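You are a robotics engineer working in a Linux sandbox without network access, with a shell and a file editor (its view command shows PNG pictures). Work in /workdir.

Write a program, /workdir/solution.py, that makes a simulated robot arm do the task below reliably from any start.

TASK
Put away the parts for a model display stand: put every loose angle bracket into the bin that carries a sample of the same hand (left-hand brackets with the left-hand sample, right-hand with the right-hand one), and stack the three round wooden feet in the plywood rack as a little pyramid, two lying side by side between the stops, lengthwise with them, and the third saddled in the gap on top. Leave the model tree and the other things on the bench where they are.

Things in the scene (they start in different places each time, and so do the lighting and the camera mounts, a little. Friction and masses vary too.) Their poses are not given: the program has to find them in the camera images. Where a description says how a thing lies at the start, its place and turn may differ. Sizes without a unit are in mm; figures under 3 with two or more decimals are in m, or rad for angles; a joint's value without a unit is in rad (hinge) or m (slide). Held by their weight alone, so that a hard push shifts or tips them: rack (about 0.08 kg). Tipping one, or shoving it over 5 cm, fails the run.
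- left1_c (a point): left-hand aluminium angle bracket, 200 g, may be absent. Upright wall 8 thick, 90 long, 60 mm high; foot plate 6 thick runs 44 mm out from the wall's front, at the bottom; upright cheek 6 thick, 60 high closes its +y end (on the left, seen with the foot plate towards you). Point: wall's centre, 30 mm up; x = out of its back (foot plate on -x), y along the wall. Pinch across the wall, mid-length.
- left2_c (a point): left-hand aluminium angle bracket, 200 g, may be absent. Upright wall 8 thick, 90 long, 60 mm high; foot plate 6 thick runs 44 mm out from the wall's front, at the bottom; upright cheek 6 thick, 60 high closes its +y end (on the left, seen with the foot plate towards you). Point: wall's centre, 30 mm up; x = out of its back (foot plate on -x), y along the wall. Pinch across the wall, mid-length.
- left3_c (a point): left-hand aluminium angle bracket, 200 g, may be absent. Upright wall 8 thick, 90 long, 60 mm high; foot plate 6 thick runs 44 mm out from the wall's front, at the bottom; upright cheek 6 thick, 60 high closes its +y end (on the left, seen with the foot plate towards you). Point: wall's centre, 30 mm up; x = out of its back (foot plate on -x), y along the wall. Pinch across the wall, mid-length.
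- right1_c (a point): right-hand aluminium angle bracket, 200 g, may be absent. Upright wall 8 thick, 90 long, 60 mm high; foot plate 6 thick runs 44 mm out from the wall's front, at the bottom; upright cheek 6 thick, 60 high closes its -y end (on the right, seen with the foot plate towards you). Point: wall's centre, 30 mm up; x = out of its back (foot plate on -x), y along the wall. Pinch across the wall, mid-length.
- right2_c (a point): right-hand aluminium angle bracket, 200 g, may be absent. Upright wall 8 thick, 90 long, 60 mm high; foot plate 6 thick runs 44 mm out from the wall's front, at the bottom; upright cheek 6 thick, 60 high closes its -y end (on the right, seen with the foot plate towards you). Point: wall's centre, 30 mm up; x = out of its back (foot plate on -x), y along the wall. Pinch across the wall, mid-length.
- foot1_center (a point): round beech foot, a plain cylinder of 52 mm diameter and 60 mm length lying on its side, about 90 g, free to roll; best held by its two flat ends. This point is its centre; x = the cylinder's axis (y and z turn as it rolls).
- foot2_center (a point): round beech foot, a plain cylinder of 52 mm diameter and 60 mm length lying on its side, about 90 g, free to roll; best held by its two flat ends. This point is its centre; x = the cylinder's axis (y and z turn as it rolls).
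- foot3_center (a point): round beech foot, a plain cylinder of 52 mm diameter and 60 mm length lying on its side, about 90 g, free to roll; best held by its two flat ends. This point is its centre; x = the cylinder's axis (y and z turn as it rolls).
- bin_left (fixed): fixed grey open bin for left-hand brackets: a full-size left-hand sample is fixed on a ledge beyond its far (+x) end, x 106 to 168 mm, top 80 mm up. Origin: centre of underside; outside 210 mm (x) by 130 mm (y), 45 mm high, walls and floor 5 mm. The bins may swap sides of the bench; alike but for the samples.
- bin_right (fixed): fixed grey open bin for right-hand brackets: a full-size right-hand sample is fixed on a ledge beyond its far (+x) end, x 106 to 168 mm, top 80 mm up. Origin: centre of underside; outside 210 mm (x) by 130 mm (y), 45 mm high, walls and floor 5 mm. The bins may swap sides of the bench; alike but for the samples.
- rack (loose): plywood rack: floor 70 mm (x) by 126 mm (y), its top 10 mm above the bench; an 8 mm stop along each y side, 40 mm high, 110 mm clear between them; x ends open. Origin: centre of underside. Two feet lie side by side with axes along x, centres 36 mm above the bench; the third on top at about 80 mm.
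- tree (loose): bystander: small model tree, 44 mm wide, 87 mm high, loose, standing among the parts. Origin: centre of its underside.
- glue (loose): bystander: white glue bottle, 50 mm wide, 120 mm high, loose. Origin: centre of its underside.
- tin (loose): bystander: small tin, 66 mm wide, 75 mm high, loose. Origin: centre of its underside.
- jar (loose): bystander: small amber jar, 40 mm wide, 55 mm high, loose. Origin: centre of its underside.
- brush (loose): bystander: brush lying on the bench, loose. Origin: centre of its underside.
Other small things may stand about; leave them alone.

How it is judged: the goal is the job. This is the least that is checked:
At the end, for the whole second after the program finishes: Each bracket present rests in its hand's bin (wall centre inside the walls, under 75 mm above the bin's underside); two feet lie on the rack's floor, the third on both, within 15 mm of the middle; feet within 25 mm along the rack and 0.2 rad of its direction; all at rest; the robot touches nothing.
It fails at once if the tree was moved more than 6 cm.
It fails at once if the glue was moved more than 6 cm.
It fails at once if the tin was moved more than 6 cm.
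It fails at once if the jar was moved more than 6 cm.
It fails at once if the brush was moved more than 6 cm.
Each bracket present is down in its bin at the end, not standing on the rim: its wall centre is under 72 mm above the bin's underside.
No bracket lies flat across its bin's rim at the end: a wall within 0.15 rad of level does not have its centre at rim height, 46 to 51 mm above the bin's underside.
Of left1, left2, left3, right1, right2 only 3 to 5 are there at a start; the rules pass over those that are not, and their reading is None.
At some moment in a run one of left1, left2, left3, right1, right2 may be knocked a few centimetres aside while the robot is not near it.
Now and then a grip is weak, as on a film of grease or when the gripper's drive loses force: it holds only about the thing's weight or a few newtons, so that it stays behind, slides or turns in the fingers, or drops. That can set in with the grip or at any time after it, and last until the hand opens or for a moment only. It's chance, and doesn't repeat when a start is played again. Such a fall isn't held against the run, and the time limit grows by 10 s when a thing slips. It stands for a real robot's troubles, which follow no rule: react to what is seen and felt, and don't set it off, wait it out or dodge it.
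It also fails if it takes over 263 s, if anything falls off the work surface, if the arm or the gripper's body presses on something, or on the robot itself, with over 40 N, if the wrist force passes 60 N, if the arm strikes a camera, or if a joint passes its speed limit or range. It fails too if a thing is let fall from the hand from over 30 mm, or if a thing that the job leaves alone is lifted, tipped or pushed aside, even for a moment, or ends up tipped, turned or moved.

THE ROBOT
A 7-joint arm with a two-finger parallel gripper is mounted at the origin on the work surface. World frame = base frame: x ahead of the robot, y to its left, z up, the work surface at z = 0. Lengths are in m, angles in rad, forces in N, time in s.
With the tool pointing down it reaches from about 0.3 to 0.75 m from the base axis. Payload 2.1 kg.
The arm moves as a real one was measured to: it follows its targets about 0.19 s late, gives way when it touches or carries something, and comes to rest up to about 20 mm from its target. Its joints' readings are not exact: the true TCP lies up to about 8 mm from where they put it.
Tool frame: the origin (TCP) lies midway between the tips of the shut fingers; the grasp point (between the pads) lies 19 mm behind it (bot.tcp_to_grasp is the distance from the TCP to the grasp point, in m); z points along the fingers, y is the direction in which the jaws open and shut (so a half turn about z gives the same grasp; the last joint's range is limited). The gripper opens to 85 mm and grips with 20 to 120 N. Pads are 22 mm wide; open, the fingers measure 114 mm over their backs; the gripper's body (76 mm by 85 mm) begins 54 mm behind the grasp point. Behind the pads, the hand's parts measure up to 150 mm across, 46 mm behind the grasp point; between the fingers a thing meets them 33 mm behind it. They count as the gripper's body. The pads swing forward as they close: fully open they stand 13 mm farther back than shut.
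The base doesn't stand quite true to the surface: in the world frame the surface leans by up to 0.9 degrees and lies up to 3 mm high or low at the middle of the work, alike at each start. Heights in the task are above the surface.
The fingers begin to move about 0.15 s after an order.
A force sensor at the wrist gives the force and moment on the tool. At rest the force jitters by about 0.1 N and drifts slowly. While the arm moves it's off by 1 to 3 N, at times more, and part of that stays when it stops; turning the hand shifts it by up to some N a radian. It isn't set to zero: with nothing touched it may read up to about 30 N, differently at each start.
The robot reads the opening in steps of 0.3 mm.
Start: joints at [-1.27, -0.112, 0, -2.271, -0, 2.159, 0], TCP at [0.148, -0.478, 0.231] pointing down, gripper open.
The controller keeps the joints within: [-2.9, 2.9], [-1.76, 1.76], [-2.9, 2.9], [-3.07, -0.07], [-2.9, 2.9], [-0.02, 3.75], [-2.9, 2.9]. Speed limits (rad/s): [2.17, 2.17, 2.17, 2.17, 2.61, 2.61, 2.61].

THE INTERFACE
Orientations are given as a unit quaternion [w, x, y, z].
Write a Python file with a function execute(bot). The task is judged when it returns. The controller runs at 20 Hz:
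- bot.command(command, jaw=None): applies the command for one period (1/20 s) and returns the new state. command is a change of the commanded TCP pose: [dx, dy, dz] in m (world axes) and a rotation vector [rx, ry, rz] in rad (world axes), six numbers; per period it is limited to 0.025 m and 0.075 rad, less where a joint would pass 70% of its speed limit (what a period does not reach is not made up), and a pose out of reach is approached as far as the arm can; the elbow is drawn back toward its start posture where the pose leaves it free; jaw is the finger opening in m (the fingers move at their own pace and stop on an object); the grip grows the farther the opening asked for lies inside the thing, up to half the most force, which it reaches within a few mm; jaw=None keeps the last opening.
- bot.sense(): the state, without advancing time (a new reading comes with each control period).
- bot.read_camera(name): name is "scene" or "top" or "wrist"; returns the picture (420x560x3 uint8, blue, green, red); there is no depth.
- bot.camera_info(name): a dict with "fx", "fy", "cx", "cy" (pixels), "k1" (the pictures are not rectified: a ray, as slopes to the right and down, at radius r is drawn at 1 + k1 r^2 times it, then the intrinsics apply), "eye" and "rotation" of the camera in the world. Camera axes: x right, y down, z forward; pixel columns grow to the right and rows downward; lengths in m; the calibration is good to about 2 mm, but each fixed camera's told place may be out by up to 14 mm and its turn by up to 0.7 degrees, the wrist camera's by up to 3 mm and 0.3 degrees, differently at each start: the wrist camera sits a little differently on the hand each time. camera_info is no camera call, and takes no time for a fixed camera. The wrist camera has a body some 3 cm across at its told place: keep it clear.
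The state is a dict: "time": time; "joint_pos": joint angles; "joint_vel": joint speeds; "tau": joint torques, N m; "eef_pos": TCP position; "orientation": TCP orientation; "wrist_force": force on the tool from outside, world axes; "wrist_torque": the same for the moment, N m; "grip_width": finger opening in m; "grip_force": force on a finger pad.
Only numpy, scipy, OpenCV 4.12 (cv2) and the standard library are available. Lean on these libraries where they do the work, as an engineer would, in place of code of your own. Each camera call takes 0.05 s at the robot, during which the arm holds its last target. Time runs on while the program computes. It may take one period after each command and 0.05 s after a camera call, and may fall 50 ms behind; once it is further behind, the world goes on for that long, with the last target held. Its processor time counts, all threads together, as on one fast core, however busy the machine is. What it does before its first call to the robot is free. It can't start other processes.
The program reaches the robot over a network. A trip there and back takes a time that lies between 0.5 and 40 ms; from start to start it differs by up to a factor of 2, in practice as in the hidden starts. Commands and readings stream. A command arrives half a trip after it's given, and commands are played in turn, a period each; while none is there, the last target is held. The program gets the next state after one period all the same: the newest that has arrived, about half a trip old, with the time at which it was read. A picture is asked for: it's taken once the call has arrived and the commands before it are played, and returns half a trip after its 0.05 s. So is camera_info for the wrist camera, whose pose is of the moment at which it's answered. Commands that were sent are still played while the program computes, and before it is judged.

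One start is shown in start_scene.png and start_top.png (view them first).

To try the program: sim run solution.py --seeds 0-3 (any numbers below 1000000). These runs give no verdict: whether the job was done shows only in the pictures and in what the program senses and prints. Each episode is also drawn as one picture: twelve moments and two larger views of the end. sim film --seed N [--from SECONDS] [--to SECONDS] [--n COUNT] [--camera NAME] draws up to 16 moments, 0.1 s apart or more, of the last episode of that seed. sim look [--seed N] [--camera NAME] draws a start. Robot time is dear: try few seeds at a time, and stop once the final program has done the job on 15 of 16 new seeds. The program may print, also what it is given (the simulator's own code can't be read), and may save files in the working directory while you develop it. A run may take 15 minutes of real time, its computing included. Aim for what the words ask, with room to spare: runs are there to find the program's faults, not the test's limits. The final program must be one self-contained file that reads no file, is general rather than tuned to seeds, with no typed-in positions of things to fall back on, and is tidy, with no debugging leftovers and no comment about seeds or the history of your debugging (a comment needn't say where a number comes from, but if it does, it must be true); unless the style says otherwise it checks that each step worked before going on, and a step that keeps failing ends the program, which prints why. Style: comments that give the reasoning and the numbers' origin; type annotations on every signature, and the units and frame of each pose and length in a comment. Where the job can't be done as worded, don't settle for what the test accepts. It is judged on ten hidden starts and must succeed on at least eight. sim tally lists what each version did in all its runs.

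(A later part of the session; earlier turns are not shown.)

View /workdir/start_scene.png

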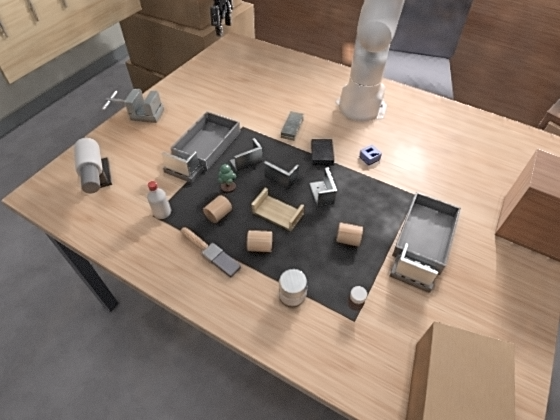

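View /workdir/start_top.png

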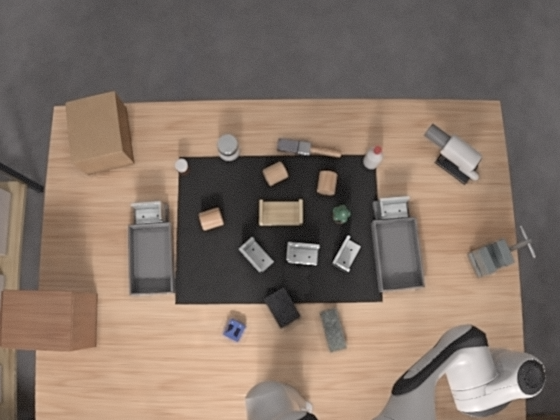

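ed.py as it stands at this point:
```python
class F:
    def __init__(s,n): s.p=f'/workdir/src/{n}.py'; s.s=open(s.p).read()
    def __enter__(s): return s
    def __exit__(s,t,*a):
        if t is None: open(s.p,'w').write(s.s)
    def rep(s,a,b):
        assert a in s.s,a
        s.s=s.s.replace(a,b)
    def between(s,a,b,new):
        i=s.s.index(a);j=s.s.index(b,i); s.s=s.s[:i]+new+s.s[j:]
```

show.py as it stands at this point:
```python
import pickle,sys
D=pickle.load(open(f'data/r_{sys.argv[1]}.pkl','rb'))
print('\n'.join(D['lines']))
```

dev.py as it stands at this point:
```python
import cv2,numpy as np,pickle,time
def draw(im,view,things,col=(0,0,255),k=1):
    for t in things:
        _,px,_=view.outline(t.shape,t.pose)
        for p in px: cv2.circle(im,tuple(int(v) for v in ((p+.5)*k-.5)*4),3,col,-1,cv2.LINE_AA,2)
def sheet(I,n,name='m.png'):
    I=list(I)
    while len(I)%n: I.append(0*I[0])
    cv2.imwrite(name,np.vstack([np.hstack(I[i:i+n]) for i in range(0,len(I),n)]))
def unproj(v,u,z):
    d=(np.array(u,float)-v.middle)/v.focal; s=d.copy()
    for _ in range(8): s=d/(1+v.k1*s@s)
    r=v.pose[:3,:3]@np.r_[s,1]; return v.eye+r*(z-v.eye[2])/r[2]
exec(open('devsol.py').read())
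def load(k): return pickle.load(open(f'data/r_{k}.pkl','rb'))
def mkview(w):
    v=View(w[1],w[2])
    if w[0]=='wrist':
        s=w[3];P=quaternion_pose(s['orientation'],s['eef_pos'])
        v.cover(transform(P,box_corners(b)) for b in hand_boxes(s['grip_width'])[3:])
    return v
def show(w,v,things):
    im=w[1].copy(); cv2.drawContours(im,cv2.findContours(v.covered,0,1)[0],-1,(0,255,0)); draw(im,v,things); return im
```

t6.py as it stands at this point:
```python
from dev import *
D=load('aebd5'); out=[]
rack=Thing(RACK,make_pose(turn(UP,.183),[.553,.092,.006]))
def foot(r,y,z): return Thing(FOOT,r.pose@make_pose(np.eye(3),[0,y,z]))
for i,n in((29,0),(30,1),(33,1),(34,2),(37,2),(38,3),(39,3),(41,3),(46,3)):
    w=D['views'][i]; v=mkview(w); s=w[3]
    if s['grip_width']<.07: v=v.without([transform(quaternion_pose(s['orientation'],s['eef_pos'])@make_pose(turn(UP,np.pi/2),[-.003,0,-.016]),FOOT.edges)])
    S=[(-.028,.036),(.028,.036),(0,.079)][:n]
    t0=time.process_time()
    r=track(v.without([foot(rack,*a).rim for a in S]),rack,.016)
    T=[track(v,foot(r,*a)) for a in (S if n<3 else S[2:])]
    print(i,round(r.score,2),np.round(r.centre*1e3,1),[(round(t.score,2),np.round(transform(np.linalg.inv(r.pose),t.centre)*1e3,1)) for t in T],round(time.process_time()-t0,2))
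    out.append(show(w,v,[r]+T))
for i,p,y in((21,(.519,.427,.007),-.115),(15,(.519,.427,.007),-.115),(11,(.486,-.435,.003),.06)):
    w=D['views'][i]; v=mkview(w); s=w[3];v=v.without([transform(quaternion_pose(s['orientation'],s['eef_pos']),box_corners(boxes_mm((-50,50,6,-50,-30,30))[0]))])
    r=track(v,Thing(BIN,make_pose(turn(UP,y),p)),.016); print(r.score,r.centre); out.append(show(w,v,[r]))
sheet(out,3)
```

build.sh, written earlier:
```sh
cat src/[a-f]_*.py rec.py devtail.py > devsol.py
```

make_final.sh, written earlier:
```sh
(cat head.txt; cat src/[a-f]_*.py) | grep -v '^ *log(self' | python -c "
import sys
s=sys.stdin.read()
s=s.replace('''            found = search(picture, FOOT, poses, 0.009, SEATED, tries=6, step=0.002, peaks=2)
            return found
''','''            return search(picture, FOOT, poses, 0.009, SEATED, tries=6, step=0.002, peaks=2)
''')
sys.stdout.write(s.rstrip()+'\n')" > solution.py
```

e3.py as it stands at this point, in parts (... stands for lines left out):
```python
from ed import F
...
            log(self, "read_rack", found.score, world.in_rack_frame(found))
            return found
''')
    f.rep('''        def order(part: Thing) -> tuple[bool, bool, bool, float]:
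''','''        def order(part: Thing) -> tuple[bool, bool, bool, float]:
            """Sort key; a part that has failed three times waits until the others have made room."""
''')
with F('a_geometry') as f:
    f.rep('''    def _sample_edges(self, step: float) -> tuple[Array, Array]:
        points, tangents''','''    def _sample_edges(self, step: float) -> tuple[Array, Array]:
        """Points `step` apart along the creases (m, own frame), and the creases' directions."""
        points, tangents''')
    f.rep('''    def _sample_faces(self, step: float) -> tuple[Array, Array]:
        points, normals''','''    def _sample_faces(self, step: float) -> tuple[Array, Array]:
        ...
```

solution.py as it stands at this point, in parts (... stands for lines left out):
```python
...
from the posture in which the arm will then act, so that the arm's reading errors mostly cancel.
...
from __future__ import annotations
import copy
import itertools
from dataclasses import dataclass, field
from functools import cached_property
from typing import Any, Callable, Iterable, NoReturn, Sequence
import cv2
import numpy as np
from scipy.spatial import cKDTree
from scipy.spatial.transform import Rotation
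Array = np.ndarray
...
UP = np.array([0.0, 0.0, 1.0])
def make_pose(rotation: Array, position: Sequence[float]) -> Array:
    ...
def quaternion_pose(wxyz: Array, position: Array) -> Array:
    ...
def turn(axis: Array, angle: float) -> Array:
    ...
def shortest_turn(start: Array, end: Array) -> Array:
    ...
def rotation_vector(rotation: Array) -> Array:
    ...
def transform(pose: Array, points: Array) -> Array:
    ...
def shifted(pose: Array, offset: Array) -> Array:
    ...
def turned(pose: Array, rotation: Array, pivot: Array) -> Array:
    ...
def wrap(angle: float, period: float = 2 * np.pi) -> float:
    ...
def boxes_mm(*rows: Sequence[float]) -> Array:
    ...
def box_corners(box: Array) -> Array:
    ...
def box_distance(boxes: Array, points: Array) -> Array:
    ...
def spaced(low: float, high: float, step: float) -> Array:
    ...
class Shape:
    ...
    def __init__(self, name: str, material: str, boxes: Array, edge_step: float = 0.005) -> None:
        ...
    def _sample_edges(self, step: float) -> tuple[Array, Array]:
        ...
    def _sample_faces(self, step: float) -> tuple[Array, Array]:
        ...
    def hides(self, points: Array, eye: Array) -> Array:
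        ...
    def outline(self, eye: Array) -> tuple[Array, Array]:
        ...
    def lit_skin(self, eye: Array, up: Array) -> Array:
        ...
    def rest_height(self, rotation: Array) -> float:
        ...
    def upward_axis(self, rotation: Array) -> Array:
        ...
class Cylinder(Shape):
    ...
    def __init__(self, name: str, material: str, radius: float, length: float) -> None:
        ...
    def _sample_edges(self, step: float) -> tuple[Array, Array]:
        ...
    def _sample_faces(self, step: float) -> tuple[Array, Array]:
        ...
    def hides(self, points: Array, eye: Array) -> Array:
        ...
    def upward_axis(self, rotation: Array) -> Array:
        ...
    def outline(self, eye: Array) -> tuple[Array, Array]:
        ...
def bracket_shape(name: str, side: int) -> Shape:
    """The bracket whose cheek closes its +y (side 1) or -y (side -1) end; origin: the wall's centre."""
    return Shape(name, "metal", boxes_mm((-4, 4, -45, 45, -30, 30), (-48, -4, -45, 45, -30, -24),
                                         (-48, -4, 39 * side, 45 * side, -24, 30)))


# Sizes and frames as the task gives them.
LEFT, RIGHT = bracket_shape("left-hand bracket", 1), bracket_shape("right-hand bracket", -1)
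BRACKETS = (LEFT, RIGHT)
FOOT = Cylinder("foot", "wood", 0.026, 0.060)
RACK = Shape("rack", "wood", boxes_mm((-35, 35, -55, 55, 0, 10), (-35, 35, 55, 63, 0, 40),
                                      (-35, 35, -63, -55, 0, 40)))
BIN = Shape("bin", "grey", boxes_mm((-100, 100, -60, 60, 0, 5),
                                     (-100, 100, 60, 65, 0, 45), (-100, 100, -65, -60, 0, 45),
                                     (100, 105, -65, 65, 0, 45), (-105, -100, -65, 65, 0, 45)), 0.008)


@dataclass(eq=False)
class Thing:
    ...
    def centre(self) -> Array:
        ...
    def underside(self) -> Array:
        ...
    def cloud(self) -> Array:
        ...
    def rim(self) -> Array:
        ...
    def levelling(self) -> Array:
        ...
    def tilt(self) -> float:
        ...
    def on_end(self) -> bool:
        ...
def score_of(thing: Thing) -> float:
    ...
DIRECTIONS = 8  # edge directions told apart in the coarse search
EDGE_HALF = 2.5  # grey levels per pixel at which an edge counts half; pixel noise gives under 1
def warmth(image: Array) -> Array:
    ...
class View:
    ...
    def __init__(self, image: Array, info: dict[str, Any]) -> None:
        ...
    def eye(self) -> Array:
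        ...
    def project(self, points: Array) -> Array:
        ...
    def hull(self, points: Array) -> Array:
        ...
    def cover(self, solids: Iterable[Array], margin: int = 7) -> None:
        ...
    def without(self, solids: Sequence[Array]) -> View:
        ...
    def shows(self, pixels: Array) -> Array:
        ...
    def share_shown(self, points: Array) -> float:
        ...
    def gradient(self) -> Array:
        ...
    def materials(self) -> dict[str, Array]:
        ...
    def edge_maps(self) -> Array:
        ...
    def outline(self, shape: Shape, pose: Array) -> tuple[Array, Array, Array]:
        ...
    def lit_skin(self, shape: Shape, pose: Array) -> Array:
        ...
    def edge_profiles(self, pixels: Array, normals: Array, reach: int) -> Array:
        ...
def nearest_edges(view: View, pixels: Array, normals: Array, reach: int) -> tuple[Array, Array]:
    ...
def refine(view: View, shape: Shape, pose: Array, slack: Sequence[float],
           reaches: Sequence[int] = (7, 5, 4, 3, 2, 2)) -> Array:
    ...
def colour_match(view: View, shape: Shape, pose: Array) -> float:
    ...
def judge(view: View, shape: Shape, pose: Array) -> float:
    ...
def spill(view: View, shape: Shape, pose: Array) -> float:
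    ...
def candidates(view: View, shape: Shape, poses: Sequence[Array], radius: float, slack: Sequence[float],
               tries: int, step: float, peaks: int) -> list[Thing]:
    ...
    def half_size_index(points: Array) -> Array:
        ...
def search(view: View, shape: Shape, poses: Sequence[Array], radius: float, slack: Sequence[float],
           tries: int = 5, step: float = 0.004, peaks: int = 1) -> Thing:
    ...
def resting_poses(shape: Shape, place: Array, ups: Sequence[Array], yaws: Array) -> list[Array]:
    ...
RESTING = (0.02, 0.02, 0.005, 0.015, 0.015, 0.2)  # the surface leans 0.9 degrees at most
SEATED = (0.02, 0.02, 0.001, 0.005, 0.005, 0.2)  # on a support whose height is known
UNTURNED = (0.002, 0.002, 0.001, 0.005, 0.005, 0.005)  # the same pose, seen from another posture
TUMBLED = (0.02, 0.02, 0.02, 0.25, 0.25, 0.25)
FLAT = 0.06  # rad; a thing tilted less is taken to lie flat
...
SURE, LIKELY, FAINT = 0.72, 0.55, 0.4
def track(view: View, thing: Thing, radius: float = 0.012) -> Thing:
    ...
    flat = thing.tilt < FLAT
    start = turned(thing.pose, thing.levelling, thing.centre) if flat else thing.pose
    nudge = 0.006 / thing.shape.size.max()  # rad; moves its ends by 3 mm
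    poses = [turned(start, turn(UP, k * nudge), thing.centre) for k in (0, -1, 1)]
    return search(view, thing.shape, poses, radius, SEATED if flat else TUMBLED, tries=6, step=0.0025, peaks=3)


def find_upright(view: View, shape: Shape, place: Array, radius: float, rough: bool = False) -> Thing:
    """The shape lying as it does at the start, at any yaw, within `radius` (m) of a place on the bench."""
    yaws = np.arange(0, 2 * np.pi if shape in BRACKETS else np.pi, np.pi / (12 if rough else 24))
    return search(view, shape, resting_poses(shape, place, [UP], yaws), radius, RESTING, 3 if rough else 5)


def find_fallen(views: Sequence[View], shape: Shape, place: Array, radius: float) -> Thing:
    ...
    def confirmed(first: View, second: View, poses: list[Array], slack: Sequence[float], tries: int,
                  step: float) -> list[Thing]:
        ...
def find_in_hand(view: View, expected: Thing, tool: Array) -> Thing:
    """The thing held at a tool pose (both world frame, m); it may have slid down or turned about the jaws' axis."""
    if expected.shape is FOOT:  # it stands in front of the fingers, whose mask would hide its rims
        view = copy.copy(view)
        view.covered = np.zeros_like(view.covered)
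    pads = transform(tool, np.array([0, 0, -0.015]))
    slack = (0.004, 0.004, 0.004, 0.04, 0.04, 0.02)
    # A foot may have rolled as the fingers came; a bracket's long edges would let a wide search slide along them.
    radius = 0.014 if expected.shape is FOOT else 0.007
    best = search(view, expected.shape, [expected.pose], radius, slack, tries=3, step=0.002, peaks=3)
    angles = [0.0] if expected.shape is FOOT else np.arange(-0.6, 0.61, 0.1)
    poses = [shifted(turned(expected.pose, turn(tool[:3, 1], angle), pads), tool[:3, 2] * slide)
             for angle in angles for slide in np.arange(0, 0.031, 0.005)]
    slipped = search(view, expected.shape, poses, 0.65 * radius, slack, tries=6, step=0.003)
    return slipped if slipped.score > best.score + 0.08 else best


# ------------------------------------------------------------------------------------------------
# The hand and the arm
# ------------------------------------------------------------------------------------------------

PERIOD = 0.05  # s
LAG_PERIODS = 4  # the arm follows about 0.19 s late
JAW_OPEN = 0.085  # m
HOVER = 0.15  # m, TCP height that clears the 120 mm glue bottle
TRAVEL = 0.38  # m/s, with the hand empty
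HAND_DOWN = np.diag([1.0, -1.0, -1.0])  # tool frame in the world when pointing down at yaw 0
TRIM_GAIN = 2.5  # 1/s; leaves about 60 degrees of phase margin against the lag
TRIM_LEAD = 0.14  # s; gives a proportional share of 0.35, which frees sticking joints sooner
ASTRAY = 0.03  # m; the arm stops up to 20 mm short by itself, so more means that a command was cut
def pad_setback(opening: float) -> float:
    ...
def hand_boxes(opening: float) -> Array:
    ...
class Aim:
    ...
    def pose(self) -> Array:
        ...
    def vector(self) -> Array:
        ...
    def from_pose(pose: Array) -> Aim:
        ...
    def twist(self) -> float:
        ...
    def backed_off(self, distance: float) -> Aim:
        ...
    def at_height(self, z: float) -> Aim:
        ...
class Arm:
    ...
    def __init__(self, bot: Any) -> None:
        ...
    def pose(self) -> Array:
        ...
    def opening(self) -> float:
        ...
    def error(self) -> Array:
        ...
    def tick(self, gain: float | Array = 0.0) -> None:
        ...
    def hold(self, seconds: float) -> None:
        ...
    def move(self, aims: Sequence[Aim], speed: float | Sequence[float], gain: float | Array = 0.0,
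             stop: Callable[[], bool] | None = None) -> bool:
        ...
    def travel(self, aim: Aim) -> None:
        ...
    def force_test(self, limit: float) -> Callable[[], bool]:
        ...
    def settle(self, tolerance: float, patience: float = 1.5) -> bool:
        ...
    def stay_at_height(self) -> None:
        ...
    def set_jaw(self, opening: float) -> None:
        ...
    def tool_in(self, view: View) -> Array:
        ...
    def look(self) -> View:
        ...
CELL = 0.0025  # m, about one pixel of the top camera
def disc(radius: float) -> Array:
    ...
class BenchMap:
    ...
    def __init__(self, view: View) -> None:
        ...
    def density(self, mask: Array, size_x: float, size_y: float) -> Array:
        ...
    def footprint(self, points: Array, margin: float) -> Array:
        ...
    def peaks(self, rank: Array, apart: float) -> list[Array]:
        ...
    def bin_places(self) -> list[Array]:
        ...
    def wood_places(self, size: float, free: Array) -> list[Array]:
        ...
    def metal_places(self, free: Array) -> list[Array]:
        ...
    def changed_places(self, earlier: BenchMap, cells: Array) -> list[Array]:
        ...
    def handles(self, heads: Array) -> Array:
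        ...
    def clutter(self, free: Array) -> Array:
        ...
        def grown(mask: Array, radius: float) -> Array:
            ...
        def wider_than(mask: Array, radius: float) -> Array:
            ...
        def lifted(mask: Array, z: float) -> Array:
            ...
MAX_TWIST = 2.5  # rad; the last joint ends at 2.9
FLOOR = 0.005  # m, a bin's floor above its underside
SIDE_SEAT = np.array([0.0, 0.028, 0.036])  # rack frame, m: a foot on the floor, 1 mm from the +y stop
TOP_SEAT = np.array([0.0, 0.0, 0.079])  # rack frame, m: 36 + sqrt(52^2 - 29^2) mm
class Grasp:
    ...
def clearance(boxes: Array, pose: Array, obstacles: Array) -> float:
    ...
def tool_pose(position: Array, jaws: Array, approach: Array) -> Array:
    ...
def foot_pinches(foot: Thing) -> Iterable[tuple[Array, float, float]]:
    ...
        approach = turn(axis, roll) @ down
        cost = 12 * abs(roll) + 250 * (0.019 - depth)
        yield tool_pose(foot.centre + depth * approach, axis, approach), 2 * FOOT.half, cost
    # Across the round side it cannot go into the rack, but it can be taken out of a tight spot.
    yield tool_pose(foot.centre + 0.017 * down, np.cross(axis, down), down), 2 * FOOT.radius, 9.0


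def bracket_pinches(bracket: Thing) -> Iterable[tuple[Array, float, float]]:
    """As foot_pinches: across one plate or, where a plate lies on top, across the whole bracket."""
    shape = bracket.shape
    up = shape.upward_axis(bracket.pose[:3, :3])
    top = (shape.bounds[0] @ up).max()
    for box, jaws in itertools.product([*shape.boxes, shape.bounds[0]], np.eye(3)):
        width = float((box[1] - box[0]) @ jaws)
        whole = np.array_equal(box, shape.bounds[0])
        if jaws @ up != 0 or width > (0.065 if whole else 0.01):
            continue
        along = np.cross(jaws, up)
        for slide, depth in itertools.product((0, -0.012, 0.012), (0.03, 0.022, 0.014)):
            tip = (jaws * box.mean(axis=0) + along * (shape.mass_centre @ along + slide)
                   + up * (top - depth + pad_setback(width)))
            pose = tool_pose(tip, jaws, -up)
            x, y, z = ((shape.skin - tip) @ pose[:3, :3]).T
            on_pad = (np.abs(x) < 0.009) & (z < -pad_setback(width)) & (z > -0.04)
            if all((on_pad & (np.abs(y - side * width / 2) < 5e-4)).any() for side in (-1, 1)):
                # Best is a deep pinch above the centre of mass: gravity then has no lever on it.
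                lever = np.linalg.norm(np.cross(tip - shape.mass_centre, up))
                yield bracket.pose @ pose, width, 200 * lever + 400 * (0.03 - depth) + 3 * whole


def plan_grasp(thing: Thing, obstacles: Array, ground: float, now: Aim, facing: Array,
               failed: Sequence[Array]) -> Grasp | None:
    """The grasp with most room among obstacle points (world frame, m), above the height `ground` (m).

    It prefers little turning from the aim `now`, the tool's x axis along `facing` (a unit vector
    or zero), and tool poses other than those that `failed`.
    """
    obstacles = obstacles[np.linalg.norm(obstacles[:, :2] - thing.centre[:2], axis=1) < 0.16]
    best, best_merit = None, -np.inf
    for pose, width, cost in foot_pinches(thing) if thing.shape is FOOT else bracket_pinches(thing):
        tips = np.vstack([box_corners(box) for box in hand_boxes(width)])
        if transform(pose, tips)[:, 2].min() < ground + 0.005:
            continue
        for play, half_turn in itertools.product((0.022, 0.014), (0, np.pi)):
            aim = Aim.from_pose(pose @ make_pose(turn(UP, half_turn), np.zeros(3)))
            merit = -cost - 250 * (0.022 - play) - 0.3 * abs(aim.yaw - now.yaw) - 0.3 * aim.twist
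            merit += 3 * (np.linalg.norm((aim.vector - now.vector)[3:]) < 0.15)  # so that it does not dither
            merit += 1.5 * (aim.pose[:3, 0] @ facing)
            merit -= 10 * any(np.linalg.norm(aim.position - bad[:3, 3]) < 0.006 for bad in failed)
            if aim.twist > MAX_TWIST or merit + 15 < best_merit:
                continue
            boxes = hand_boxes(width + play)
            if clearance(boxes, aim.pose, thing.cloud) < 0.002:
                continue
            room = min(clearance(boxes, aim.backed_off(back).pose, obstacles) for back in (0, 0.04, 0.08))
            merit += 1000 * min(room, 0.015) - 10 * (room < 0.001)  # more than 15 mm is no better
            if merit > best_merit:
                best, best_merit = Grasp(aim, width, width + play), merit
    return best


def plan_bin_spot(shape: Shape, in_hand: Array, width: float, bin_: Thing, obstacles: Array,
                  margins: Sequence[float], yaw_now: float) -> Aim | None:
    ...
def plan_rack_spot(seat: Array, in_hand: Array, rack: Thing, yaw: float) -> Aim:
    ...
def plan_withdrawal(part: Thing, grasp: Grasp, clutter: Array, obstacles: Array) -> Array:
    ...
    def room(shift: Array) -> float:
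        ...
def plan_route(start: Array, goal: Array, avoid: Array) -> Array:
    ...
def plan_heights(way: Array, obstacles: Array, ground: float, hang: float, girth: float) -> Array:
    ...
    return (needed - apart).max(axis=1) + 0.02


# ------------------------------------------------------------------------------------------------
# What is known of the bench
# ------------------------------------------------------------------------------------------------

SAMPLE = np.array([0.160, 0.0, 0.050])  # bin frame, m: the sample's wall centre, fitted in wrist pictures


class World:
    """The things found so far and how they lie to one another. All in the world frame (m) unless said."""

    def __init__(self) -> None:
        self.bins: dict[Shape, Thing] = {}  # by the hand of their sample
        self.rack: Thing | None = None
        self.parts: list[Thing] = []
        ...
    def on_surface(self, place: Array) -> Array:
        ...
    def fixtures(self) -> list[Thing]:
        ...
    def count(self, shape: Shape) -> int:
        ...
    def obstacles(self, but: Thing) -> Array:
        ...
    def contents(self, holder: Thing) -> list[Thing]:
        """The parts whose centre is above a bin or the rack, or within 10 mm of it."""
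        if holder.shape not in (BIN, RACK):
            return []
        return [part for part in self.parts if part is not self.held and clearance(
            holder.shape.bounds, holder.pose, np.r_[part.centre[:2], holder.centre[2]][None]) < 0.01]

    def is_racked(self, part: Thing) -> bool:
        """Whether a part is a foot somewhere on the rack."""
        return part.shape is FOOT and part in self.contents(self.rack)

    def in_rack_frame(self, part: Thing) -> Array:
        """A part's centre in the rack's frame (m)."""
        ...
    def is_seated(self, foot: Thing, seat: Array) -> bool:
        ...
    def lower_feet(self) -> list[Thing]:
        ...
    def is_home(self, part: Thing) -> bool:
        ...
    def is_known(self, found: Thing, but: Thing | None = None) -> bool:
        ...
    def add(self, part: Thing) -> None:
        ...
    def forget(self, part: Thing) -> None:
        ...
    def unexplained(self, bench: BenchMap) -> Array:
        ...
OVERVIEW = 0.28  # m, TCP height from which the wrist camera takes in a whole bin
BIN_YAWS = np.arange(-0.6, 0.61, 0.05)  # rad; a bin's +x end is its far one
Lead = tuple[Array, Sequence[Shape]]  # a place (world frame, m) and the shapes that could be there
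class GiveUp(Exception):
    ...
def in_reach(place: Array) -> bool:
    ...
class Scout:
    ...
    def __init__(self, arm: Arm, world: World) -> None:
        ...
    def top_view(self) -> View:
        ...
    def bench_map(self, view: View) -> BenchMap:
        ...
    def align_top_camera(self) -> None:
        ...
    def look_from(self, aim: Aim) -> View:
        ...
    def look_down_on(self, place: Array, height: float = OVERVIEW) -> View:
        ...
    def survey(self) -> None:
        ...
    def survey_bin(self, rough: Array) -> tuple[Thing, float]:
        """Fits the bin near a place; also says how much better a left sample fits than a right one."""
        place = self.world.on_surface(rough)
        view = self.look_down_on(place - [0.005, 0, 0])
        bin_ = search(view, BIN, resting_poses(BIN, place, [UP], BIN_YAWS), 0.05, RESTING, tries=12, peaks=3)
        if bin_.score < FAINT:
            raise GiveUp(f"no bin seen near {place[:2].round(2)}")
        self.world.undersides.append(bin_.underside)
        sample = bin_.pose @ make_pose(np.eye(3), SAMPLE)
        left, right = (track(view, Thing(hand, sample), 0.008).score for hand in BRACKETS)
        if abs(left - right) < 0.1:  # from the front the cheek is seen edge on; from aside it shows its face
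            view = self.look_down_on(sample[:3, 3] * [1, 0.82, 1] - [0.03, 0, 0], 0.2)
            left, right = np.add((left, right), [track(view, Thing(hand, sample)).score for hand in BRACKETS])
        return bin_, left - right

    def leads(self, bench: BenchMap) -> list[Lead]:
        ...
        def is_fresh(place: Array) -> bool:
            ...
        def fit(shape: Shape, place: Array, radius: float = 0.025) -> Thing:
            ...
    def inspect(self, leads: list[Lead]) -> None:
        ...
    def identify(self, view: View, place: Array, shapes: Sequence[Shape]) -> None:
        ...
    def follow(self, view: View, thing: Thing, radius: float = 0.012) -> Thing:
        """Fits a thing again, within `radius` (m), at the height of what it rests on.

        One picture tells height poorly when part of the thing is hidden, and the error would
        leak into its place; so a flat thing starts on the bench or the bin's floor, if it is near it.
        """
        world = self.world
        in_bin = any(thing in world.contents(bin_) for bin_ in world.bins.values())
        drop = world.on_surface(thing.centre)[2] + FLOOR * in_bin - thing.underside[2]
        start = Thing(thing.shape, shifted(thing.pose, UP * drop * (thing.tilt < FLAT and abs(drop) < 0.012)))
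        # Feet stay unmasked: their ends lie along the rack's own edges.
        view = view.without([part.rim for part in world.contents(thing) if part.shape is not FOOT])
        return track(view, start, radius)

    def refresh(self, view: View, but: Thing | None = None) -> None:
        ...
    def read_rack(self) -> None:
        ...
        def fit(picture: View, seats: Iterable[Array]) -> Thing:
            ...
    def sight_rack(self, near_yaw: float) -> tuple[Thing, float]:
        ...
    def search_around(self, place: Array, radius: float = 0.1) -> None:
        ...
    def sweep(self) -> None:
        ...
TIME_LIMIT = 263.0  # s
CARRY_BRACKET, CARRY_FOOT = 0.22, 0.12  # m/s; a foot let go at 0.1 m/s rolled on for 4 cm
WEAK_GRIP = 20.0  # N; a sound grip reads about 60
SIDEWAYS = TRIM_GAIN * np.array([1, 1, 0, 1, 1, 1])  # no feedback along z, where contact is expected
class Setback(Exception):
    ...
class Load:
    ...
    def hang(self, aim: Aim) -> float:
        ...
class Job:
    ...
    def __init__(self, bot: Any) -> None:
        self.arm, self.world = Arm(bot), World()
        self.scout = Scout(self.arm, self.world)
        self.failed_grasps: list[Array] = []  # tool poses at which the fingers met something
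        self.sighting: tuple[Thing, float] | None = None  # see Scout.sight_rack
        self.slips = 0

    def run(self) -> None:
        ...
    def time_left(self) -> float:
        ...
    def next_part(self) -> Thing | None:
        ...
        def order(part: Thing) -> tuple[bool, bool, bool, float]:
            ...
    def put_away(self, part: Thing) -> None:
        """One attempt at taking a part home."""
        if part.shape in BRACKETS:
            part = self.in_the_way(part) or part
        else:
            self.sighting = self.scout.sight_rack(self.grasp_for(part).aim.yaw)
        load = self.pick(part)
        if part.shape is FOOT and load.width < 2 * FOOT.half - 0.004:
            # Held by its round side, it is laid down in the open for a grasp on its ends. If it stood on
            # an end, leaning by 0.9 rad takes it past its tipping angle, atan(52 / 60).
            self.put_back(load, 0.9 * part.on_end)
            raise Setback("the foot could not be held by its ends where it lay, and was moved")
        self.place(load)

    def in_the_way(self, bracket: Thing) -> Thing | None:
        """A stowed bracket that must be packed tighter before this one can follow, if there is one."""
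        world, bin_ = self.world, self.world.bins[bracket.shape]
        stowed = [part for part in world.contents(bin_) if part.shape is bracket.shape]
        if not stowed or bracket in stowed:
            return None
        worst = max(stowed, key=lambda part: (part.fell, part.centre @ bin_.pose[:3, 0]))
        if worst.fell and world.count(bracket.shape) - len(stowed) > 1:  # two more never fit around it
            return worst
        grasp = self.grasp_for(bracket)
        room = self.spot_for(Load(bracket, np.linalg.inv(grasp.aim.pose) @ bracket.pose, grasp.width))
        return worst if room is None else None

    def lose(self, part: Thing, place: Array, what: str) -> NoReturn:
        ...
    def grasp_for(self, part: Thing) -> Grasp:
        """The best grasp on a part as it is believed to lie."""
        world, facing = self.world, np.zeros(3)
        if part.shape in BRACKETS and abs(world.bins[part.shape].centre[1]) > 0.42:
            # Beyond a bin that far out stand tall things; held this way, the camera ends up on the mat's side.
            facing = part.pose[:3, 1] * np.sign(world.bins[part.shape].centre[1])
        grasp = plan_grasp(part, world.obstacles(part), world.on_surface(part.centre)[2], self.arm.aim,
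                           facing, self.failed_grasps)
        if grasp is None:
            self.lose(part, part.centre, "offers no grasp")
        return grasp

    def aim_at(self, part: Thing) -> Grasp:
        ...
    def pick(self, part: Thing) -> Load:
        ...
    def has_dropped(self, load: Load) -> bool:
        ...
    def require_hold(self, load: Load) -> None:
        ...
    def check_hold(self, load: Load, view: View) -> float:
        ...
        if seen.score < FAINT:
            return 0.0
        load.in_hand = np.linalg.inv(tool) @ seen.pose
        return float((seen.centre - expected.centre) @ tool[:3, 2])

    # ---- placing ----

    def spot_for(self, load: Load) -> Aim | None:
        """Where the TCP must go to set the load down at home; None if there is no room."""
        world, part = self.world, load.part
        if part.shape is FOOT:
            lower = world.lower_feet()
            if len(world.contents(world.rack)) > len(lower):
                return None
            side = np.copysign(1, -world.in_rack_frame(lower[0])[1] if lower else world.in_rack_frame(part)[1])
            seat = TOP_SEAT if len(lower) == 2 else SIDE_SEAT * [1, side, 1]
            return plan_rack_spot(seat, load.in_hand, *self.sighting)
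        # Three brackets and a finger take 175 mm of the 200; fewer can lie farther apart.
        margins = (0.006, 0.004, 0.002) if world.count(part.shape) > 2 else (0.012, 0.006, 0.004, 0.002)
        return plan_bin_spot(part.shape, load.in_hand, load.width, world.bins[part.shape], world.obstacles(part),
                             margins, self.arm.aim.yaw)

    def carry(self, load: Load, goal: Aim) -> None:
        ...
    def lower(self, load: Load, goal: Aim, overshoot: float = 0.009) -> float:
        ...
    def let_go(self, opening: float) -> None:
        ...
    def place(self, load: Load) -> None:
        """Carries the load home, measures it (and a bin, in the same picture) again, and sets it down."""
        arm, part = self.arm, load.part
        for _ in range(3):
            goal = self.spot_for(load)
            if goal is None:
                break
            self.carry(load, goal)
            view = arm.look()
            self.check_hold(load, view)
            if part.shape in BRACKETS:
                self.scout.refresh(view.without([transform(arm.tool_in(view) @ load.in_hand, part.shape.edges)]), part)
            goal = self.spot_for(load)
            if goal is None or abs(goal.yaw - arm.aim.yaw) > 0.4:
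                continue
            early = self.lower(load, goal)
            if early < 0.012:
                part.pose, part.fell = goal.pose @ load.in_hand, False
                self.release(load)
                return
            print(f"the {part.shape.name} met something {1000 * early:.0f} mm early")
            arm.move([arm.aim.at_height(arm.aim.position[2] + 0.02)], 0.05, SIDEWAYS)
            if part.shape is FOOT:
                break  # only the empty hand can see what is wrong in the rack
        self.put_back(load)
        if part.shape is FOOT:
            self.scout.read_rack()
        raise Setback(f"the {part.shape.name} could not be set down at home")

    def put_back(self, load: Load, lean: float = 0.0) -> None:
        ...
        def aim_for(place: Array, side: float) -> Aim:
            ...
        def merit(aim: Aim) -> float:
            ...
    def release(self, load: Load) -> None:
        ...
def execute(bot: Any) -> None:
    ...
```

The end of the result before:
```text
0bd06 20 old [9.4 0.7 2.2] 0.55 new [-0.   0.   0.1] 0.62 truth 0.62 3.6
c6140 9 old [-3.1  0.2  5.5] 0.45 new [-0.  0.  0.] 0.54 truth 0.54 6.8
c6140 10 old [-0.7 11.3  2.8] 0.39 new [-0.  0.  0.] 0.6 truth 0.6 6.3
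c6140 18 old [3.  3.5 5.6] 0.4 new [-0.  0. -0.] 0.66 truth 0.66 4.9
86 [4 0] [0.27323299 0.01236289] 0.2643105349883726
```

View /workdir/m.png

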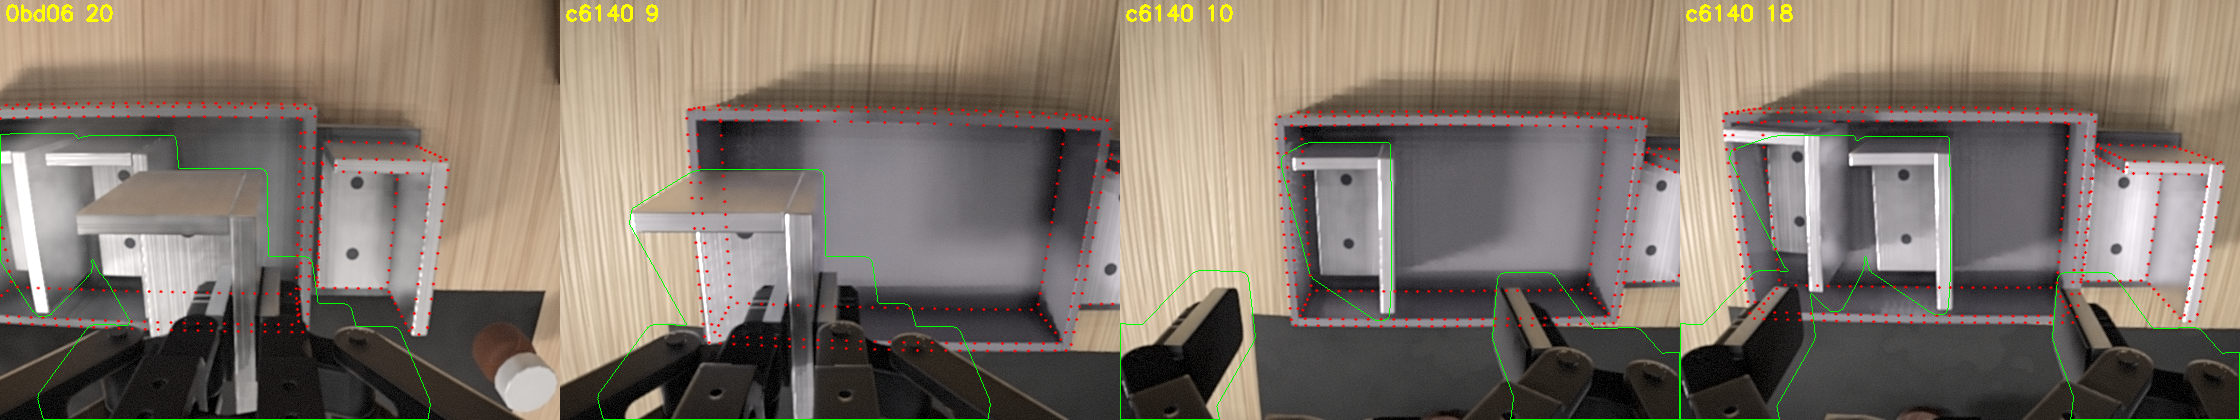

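```bash
cd /workdir && cat > e4.py <<'EOF'
from ed import F
with F('a_geometry') as f:
    f.rep('''(-105, -100, -65, 65, 0, 45)), 0.008)
''','''(-105, -100, -65, 65, 0, 45)), 0.008)
SAMPLE = np.array([0.160, 0.0, 0.050])  # bin frame, m: the sample's wall centre, fitted in wrist pictures
BIN_WITH_SAMPLE = {hand: Shape("bin", "grey", np.vstack([BIN.boxes, hand.boxes + SAMPLE]), 0.008) for hand in BRACKETS}
''')
with F('b_vision') as f:
    f.rep('''def find_upright(''','''def track_bin(view: View, bin_: Thing, hand: Shape) -> Thing:
    """Fits a bin again, together with its sample, within 16 mm of where it was last seen.

    The rim's parallel edges alone also fit one wall's thickness aside, above all at a wrong height.
    """
    level = turned(bin_.pose, bin_.levelling, bin_.centre)
    poses = [shifted(turned(level, turn(UP, yaw), bin_.centre), UP * z)
             for z in (0, -0.004, 0.004) for yaw in (0, -0.025, 0.025)]
    seen = search(view, BIN_WITH_SAMPLE[hand], poses, 0.016, RESTING, tries=10, step=0.0025, peaks=3)
    return Thing(BIN, seen.pose, seen.score)


def find_upright(''')
with F('e_plan') as f:
    f.rep('''def bracket_pinches(bracket: Thing) -> Iterable[tuple[Array, float, float]]:
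    """As foot_pinches: across one plate or, where a plate lies on top, across the whole bracket."""
''','''def bracket_pinches(bracket: Thing, shallow: bool) -> Iterable[tuple[Array, float, float]]:
    """As foot_pinches: across one plate or, where a plate lies on top, across the whole bracket.

    A `shallow` pinch takes the top 13 mm only: in a bin, the fingertips then stay 7 mm above the rim.
    """
''')
    f.rep("itertools.product((0, -0.012, 0.012), (0.03, 0.022, 0.014)):","itertools.product((0, -0.012, 0.012), (0.013,) if shallow else (0.03, 0.022, 0.014)):")
    f.rep('''               failed: Sequence[Array]) -> Grasp | None:''','''               failed: Sequence[Array], shallow: bool) -> Grasp | None:''')
    f.rep("else bracket_pinches(thing):","else bracket_pinches(thing, shallow):")
    f.rep("and tool poses other than those that `failed`.","and tool poses other than those that `failed`. For `shallow`, see bracket_pinches.")
with F('f_task') as f:
    f.rep('''SAMPLE = np.array([0.160, 0.0, 0.050])  # bin frame, m: the sample's wall centre, fitted in wrist pictures


''','')
    f.rep('''    def is_racked(self''','''    def stowed_with(self, part: Thing) -> list[Thing]:
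        """The other brackets of a part's hand that are in their bin; none for a foot."""
        inside = self.contents(self.bins[part.shape]) if part.shape in BRACKETS else []
        return [other for other in inside if other.shape is part.shape and other is not part]

    def is_racked(self''')
    f.rep('''        if bin_.score < FAINT:
''','''        bin_ = max((track_bin(view, bin_, hand) for hand in BRACKETS), key=score_of)
        if bin_.score < FAINT:
''')
    f.rep('''        return track(view, start, radius)
''','''        if thing.shape is BIN:
            return track_bin(view, start, LEFT if world.bins[LEFT] is thing else RIGHT)
        return track(view, start, radius)
''')
    f.rep('''        if part.shape in BRACKETS:
            part = self.in_the_way(part) or part
        else:
            self.sighting''','''        blocker = self.in_the_way(part)
        if blocker is not None:
            self.place(self.pick(blocker))
            self.repacked.append(blocker)
            return
        if part.shape is FOOT:
            self.sighting''')
    f.between('    def in_the_way','    def lose(','''    def in_the_way(self, part: Thing) -> Thing | None:
        """A stowed bracket that must be packed tighter before this part can follow it, if there is one."""
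        world, stowed = self.world, self.world.stowed_with(part)
        loose = [other for other in stowed if other not in self.repacked]
        if not loose or part in world.contents(world.bins[part.shape]):
            return None
        first = min(loose, key=lambda other: (not other.fell, other.centre @ world.bins[part.shape].pose[:3, 0]))
        if first.fell and world.count(part.shape) - len(stowed) > 1:  # two more would hardly fit around it
            return first
        # Judged with 2 mm in hand, since the bin and the grasp will be measured again.
        grasp = self.grasp_for(part)
        load = Load(part, np.linalg.inv(grasp.aim.pose) @ part.pose, grasp.width)
        return first if self.spot_for(load, least=0.004) is None else None

''')
    f.rep('''        self.sighting: tuple''','''        self.repacked: list[Thing] = []  # brackets that were moved within their bin; once is enough
        self.sighting: tuple''')
    f.rep('''        grasp = plan_grasp(part, world.obstacles(part), world.on_surface(part.centre)[2], self.arm.aim,
                           facing, self.failed_grasps)''','''        # Three brackets take 156 mm of a bin's 200, and a finger behind the last would take 19 more.
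        shallow = len(world.stowed_with(part)) >= 2
        grasp = plan_grasp(part, world.obstacles(part), world.on_surface(part.centre)[2], self.arm.aim,
                           facing, self.failed_grasps, shallow)''')
    f.rep('''    def spot_for(self, load: Load) -> Aim | None:
        """Where the TCP must go to set the load down at home; None if there is no room."""''','''    def spot_for(self, load: Load, least: float = 0.002) -> Aim | None:
        """Where the TCP must go to set the load down at home; None if a gap of `least` (m) cannot be kept."""''')
    f.between('        # Three brackets and a finger take 175','        return plan_bin_spot','''        # The first two of three brackets are packed closely; any other keeps as much distance as it can.
        closely = world.count(part.shape) > 2 and sum(not other.fell for other in world.stowed_with(part)) < 2
        margins = (0.006, 0.004, least) if closely else (0.012, 0.009, 0.006, 0.004, least)
''')
EOF
python e4.py; sh make_final.sh; sh build.sh; python lint.py; sim run devsol.py --seeds 202; python show.py c6140 | grep -v -e twin -e closed -e withdrawal -e "refresh [rfl]" | sed -n '1,200p' | cut -c1-170
```

```text
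unused import annotations
unused arg _sample_edges step
seed 202: ran (159.25 s, 10.05 s of it while the program computed)
  peaks (forces smoothed over 0.04 s; joint_speed as a share of its limit): {'wrist_N': 6.13, 'joint_speed': 0.65}
  printed:
    done: 3 left-hand and 2 right-hand brackets are in their bins, and the feet are stacked
    saved c6140
seed 202 drawn, picture: /workdir/pics/film_37_202.png
1 run
2.5 v1 bin [0.328 -0.347 0.023] 0.648 0.622 0.746
5.6 v2 identify [0.391 -0.211 -0.001] left-hand bracket [0.396 -0.207 0.036] [0.872 0.566]
5.6 v2 identify [0.458 -0.080 0.005] right-hand bracket [0.463 -0.077 0.038] [0.734 0.883]
5.6 v2 identify [0.442 0.041 0.009] foot [0.445 0.041 0.032] [0.986]
7.5 v3 identify [0.576 -0.022 0.008] rack [0.582 -0.021 0.022] [0.890]
7.5 v3 identify [0.580 -0.187 0.001] left-hand bracket [0.585 -0.185 0.033] [0.874 0.725]
7.5 v3 identify [0.694 -0.016 0.004] right-hand bracket [0.697 -0.016 0.032] [0.543 0.833]
7.5 v3 identify [0.679 -0.221 0.000] foot [0.683 -0.219 0.027] [0.896]
9.5 v4 identify [0.633 0.118 0.005] foot [0.642 0.122 0.031] [0.922]
9.5 v4 identify [0.561 0.203 0.007] left-hand bracket [0.569 0.206 0.039] [0.931 0.744]
11.4 v5 bin [0.458 0.396 0.028] 0.692 0.733 0.568
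11.4 v5 align [1.0 0.0 0.0 -0.0 1.0 0.0] [-0.0 -2.0 1.0 1.0 -0.0 1.0 -2.0 -1.0 -0.0 -0.0 2.0 4.0 -1.0 -1.0 4.0 1.0 1.0 -2.0 -2.0 -1.0 -2.0 0.0]
14.2 v6 aim_at left-hand bracket 0.907 [0.567 0.212 0.036] [-2.0 6.2 -2.6]
16.7 v6 at grasp [0.4 0.0 -0.5 -0.4 -1.7 -0.8] 0.008 0.030 [-0.000 -0.004 0.000] 0.581 0.024
18.1 v7 in hand 0.700 [-0.4 2.4 2.6] [0.002 0.007 -0.008] 60.715
18.1 v7 carry [0.146 0.146 0.146 0.146 0.146 0.146 0.128 0.122] [0.416 0.401 0.044] -1.531 [0.010 -0.004 0.000]
21.9 v8 in hand 0.634 [0.194 -0.072 -0.264] [-0.003 -0.007 0.005] 60.646
21.9 v8   refresh bin 0.557 [-8.2 2.2 1.3]
25.3 v8 lowered [-0.390 -0.364 0.114] True 62.434
28.0 v9   refresh bin 0.624 [0.613 -0.061 -0.463]
28.0 v9 released 0.815 [2.2 -0.5 1.8] [-0.064 -0.001 0.037]
31.6 v10 aim_at right-hand bracket 0.878 [0.465 -0.071 0.034] [2.4 6.0 -4.0]
34.3 v10 at grasp [0.9 -0.4 0.1 -2.1 0.9 0.5] 0.008 0.030 [-0.005 -0.002 0.000] 0.245 0.029
35.7 v11 in hand 0.674 [-1.4 2.3 2.1] [0.002 0.017 -0.001] 60.254
35.7 v11 carry [0.115 0.118 0.119 0.119 0.119 0.119 0.115 0.115] [0.292 -0.358 0.038] -1.488 [0.011 0.018 0.000]
39.0 v12 in hand 0.659 [-0.2 6.0 4.6] [0.041 0.036 -0.001] 60.214
39.0 v12   refresh bin 0.648 [-1.9 4.9 1.3]
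42.4 v12 lowered [0.290 -0.038 -0.638] True 61.694
45.1 v13   refresh bin 0.696 [-0.8 -1.5 0.0]
45.1 v13 released 0.722 [6.5 -1.4 0.5] [-0.054 -0.002 0.036]
47.6 v14 aim_at left-hand bracket 0.786 [0.394 -0.204 0.034] [-1.5 2.8 -2.0]
50.1 v14 at grasp [0.6 0.1 1.1 -3.2 -2.7 -10.2] 0.008 0.030 [-0.004 -0.001 0.000] -0.025 0.050
51.5 v15 in hand 0.703 [-0.3 1.8 1.0] [0.001 0.003 -0.012] 59.577
51.5 v15 carry [0.118 0.118 0.118 0.143 0.120 0.123 0.123 0.123] [0.470 0.406 0.042] -1.521 [0.010 -0.009 0.000]
56.2 v16 in hand 0.671 [0.395 0.495 0.451] [0.007 -0.010 0.005] 59.573
56.2 v16   refresh bin 0.598 [-0.4 -0.3 -1.2]
59.8 v16 lowered [0.9 0.8 1.7] True 60.156
62.5 v17   refresh bin 0.665 [0.5 -1.1 -0.7]
62.5 v17 released 0.886 [2.5 1.0 2.7] [-0.001 0.001 0.038]
65.5 v18 aim_at right-hand bracket 0.922 [0.695 -0.012 0.033] [-1.9 3.7 1.5]
68.4 v18 at grasp [2.1 -0.1 -0.4 0.0 0.7 -0.6] 0.008 0.030 [-0.002 -0.001 0.000] -0.714 0.045
69.8 v19 in hand 0.668 [-3.2 2.1 3.3] [0.001 0.002 -0.003] 61.544
69.8 v19 carry [0.116 0.117 0.117 0.117 0.116 0.116 0.121 0.126] [0.358 -0.347 0.040] 1.657 [0.001 0.007 0.000]
74.0 v20 in hand 0.705 [0.337 -0.375 0.449] [0.004 -0.008 -0.006] 61.434
74.0 v20   refresh bin 0.643 [5.0 4.3 0.2]
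77.7 v20 lowered [-0.209 0.340 -0.160] True 62.247
80.4 v21   refresh bin 0.665 [-0.3 -0.1 -1.2]
80.4 v21 released 0.796 [0.7 -3.7 1.7] [0.012 -0.004 0.037]
82.5 v22 aim_at left-hand bracket 0.814 [0.583 -0.178 0.032] [-1.9 6.5 -1.0]
84.7 v22 at grasp [1.7 -0.1 0.5 1.9 -3.0 -1.0] 0.008 0.030 [-0.003 -0.002 0.000] 1.388 0.050
86.1 v23 in hand 0.669 [3.0 1.9 1.0] [0.005 0.003 -0.003] 62.224
86.1 v23 carry [0.118 0.111 0.124 0.160 0.147 0.160 0.147 0.152] [0.534 0.411 0.057] -1.525 [0.001 0.004 0.000]
91.4 v24 in hand 0.681 [0.120 0.517 0.857] [0.005 -0.011 0.004] 62.208
91.4 v24   refresh bin 0.580 [-0.4 -0.7 -1.5]
94.9 v24 lowered [-0.0 -0.0 3.1] True 63.195
97.5 v25   refresh bin 0.584 [0.330 -0.589 0.118]
97.5 v25 released 0.820 [2.2 0.1 3.8] [0.062 0.000 0.039]
104.2 v27 aim_at foot 0.980 [0.640 0.126 0.030] [-1.3 -2.2 -0.1]
106.8 v27 at grasp [2.0 0.2 -1.2 -1.3 0.6 -0.1] 0.060 0.082 [0.000 0.000 0.000] 0.767 0.050
108.2 v28 in hand 0.846 [0.6 1.9 3.3] [-0.002 -0.000 -0.004] 64.857
108.2 v28 carry [0.060 0.074 0.074 0.074 0.074 0.074 0.074 0.074] [0.579 0.013 0.025] 1.589 [0.000 0.000 0.000]
110.5 v29 in hand 0.803 [0.445 0.035 0.264] [0.000 -0.000 0.005] 64.673
113.3 v29 lowered [0.6 -0.3 -2.5] True 65.077
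117.7 v30 read_rack 0.718 [-0.002 -0.022 0.035]
117.7 v30 read_rack 0.423 [0.008 0.029 0.036]
122.3 v32 aim_at foot 0.979 [0.448 0.051 0.031] [1.5 3.3 0.5]
125.2 v32 at grasp [1.5 0.2 -0.1 0.5 0.2 -0.3] 0.060 0.082 [-0.000 -0.000 0.000] 0.889 0.040
126.6 v33 in hand 0.814 [1.1 1.7 3.2] [0.009 0.000 -0.007] 64.568
126.6 v33 carry [0.046 0.077 0.095 0.095 0.095 0.095 0.095 0.095] [0.580 -0.043 0.024] 1.592 [0.000 0.000 0.000]
129.2 v34 in hand 0.761 [0.175 -0.337 -0.412] [0.017 0.000 -0.002] 64.471
132.3 v34 lowered [-0.0 0.5 -1.9] True 66.583
136.7 v35 read_rack 0.782 [-0.002 -0.023 0.035]
136.7 v35 read_rack 0.751 [-0.003 0.028 0.036]
141.2 v37 aim_at foot 0.984 [0.682 -0.215 0.027] [0.3 -3.8 0.5]
143.8 v37 at grasp [0.6 -0.3 0.5 0.6 -2.1 0.0] 0.060 0.082 [-0.238 0.182 0.000] 0.917 0.020
145.1 v38 in hand 0.818 [2.1 1.7 2.2] [0.005 -0.000 -0.007] 65.350
145.1 v38 carry [0.100 0.058 0.067 0.095 0.095 0.095 0.095 0.095] [0.580 -0.017 0.065] 1.590 [0.000 0.000 0.000]
149.1 v39 in hand 0.790 [0.332 0.143 0.250] [-0.000 -0.000 0.004] 65.182
151.1 v39 lowered [-0.4 2.5 -1.6] True 65.554
155.3 v40 read_rack 0.652 [-0.003 -0.000 0.078]
155.3 v40 read_rack 0.765 [-0.003 0.029 0.036]
155.3 v40 read_rack 0.710 [-0.002 -0.028 0.036]
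## done: 3 left-hand and 2 right-hand brackets are in their bins, and the feet are stacked
```

```bash
cd /workdir && cat > e5.py <<'EOF'
from ed import F
with F('b_vision') as f:
    f.between("    slack = (0.004, 0.004, 0.004, 0.04","    return slipped if",'''    slack = (0.004, 0.004, 0.004, 0.04, 0.04, 0.02)

    def between_pads(fits: list[Thing]) -> Thing:
        """The best fit that the pads allow: sideways, only the camera's 3 mm and 0.3 degrees can be off."""
        allowed = (fit for fit in fits if abs((fit.centre - expected.centre) @ tool[:3, 1]) < 0.0045)
        return next(allowed, Thing(expected.shape, expected.pose))

    # A foot may have rolled as the fingers came; a bracket's long edges would let a wide search slide along them.
    radius = 0.014 if expected.shape is FOOT else 0.007
    best = between_pads(candidates(view, expected.shape, [expected.pose], radius, slack, tries=4, step=0.002, peaks=4))
    angles = [0.0] if expected.shape is FOOT else np.arange(-0.6, 0.61, 0.1)
    poses = [shifted(turned(expected.pose, turn(tool[:3, 1], angle), pads), tool[:3, 2] * slide)
             for angle in angles for slide in np.arange(0, 0.031, 0.005)]
    slipped = between_pads(candidates(view, expected.shape, poses, 0.65 * radius, slack, tries=6, step=0.003, peaks=1))
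''')
EOF
python e5.py; sh make_final.sh; sh build.sh; python lint.py
cat > t6.py <<'EOF'
from dev import *
# replay the two in-hand checks of each upright, deeply pinched bracket
for k in ('c6140','40314','0bd06'):
    d=load(k); V=d['views']; L=d['lines']; n=lambda l:int(l.split()[1][1:])
    for j,l in enumerate(L):
        if 'aim_at' in l and 'bracket' in l and any('at grasp' in m for m in L[j+1:j+3]):
            f=[f for f in d['fits'] if f[0]==n(l) and 'bracket' in f[4][0]][-1]
            sh=LEFT if 'left' in f[4][0] else RIGHT
            s=V[n(l)+1][3]; P=quaternion_pose(s['orientation'],s['eef_pos'])
            ih=np.linalg.inv(shifted(P,-.023*UP))@f[4][1]; ih[1,3]=0
            for i in (n(l)+1,n(l)+2):
                v=mkview(V[i]); s=V[i][3]; P=quaternion_pose(s['orientation'],s['eef_pos'])
                e=Thing(sh,P@ih); r=find_in_hand(v,e,P); ih=np.linalg.inv(P)@r.pose
                print(k,i,round(r.score,2),((r.centre-e.centre)@P[:3,:3]*1e3).round(1),end=' | ')
            print()
EOF
python t6.py
```

```text
unused import annotations
unused arg _sample_edges step
c6140 7 0.62 [ 4.2 -0.3  4.4] | c6140 8 0.62 [1.5 2.4 5.5] | 
c6140 11 0.67 [4.6 2.3 9.9] | c6140 12 0.58 [ 0.3  0.  -0.1] | 
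c6140 15 0.65 [4.4 1.8 5.5] | c6140 16 0.67 [0.5 0.5 2.1] | 
c6140 19 0.67 [ 2.9  2.  13.8] | c6140 20 0.7 [ 0.4 -0.3 -0. ] | 
c6140 23 0.64 [2.  1.6 7.7] | c6140 24 0.68 [0.3 0.8 2.2] | 
40314 8 0.65 [-2.6  0.9  7.1] | 40314 9 0.63 [-0.6  0.3 -1.1] | 
40314 12 0.62 [5.  1.1 4.3] | 40314 13 0.6 [0.2 0.1 1.2] | 
40314 16 0.58 [-6.   3.1 -0. ] | 40314 17 0.59 [-0.1 -0.7  1.9] | 
40314 20 0.61 [3.7 0.8 8.2] | 40314 21 0.66 [0.5 0.3 1.8] | 
40314 25 0.63 [-2.7 -0.2  9.8] | 40314 26 0.62 [0.2 0.6 0.4] | 
0bd06 11 0.71 [4.6 1.1 9.4] | 0bd06 12 0.65 [ 0.   0.4 -1.3] | 
0bd06 15 0.7 [1.2 0.8 7.4] | 0bd06 16 0.67 [0.6 0.7 2.5] | 
0bd06 19 0.63 [ 5.  -0.7  6.3] | 0bd06 20 0.52 [0.2 0.2 4.2] | 
0bd06 23 0.69 [4.4 1.9 8.1] | 0bd06 24 0.7 [ 1.1 -0.9  3.4] | 
0bd06 27 0.67 [ 0.4  1.  11.1] | 0bd06 28 0.7 [-0.3 -0.1 -0.8] |
```

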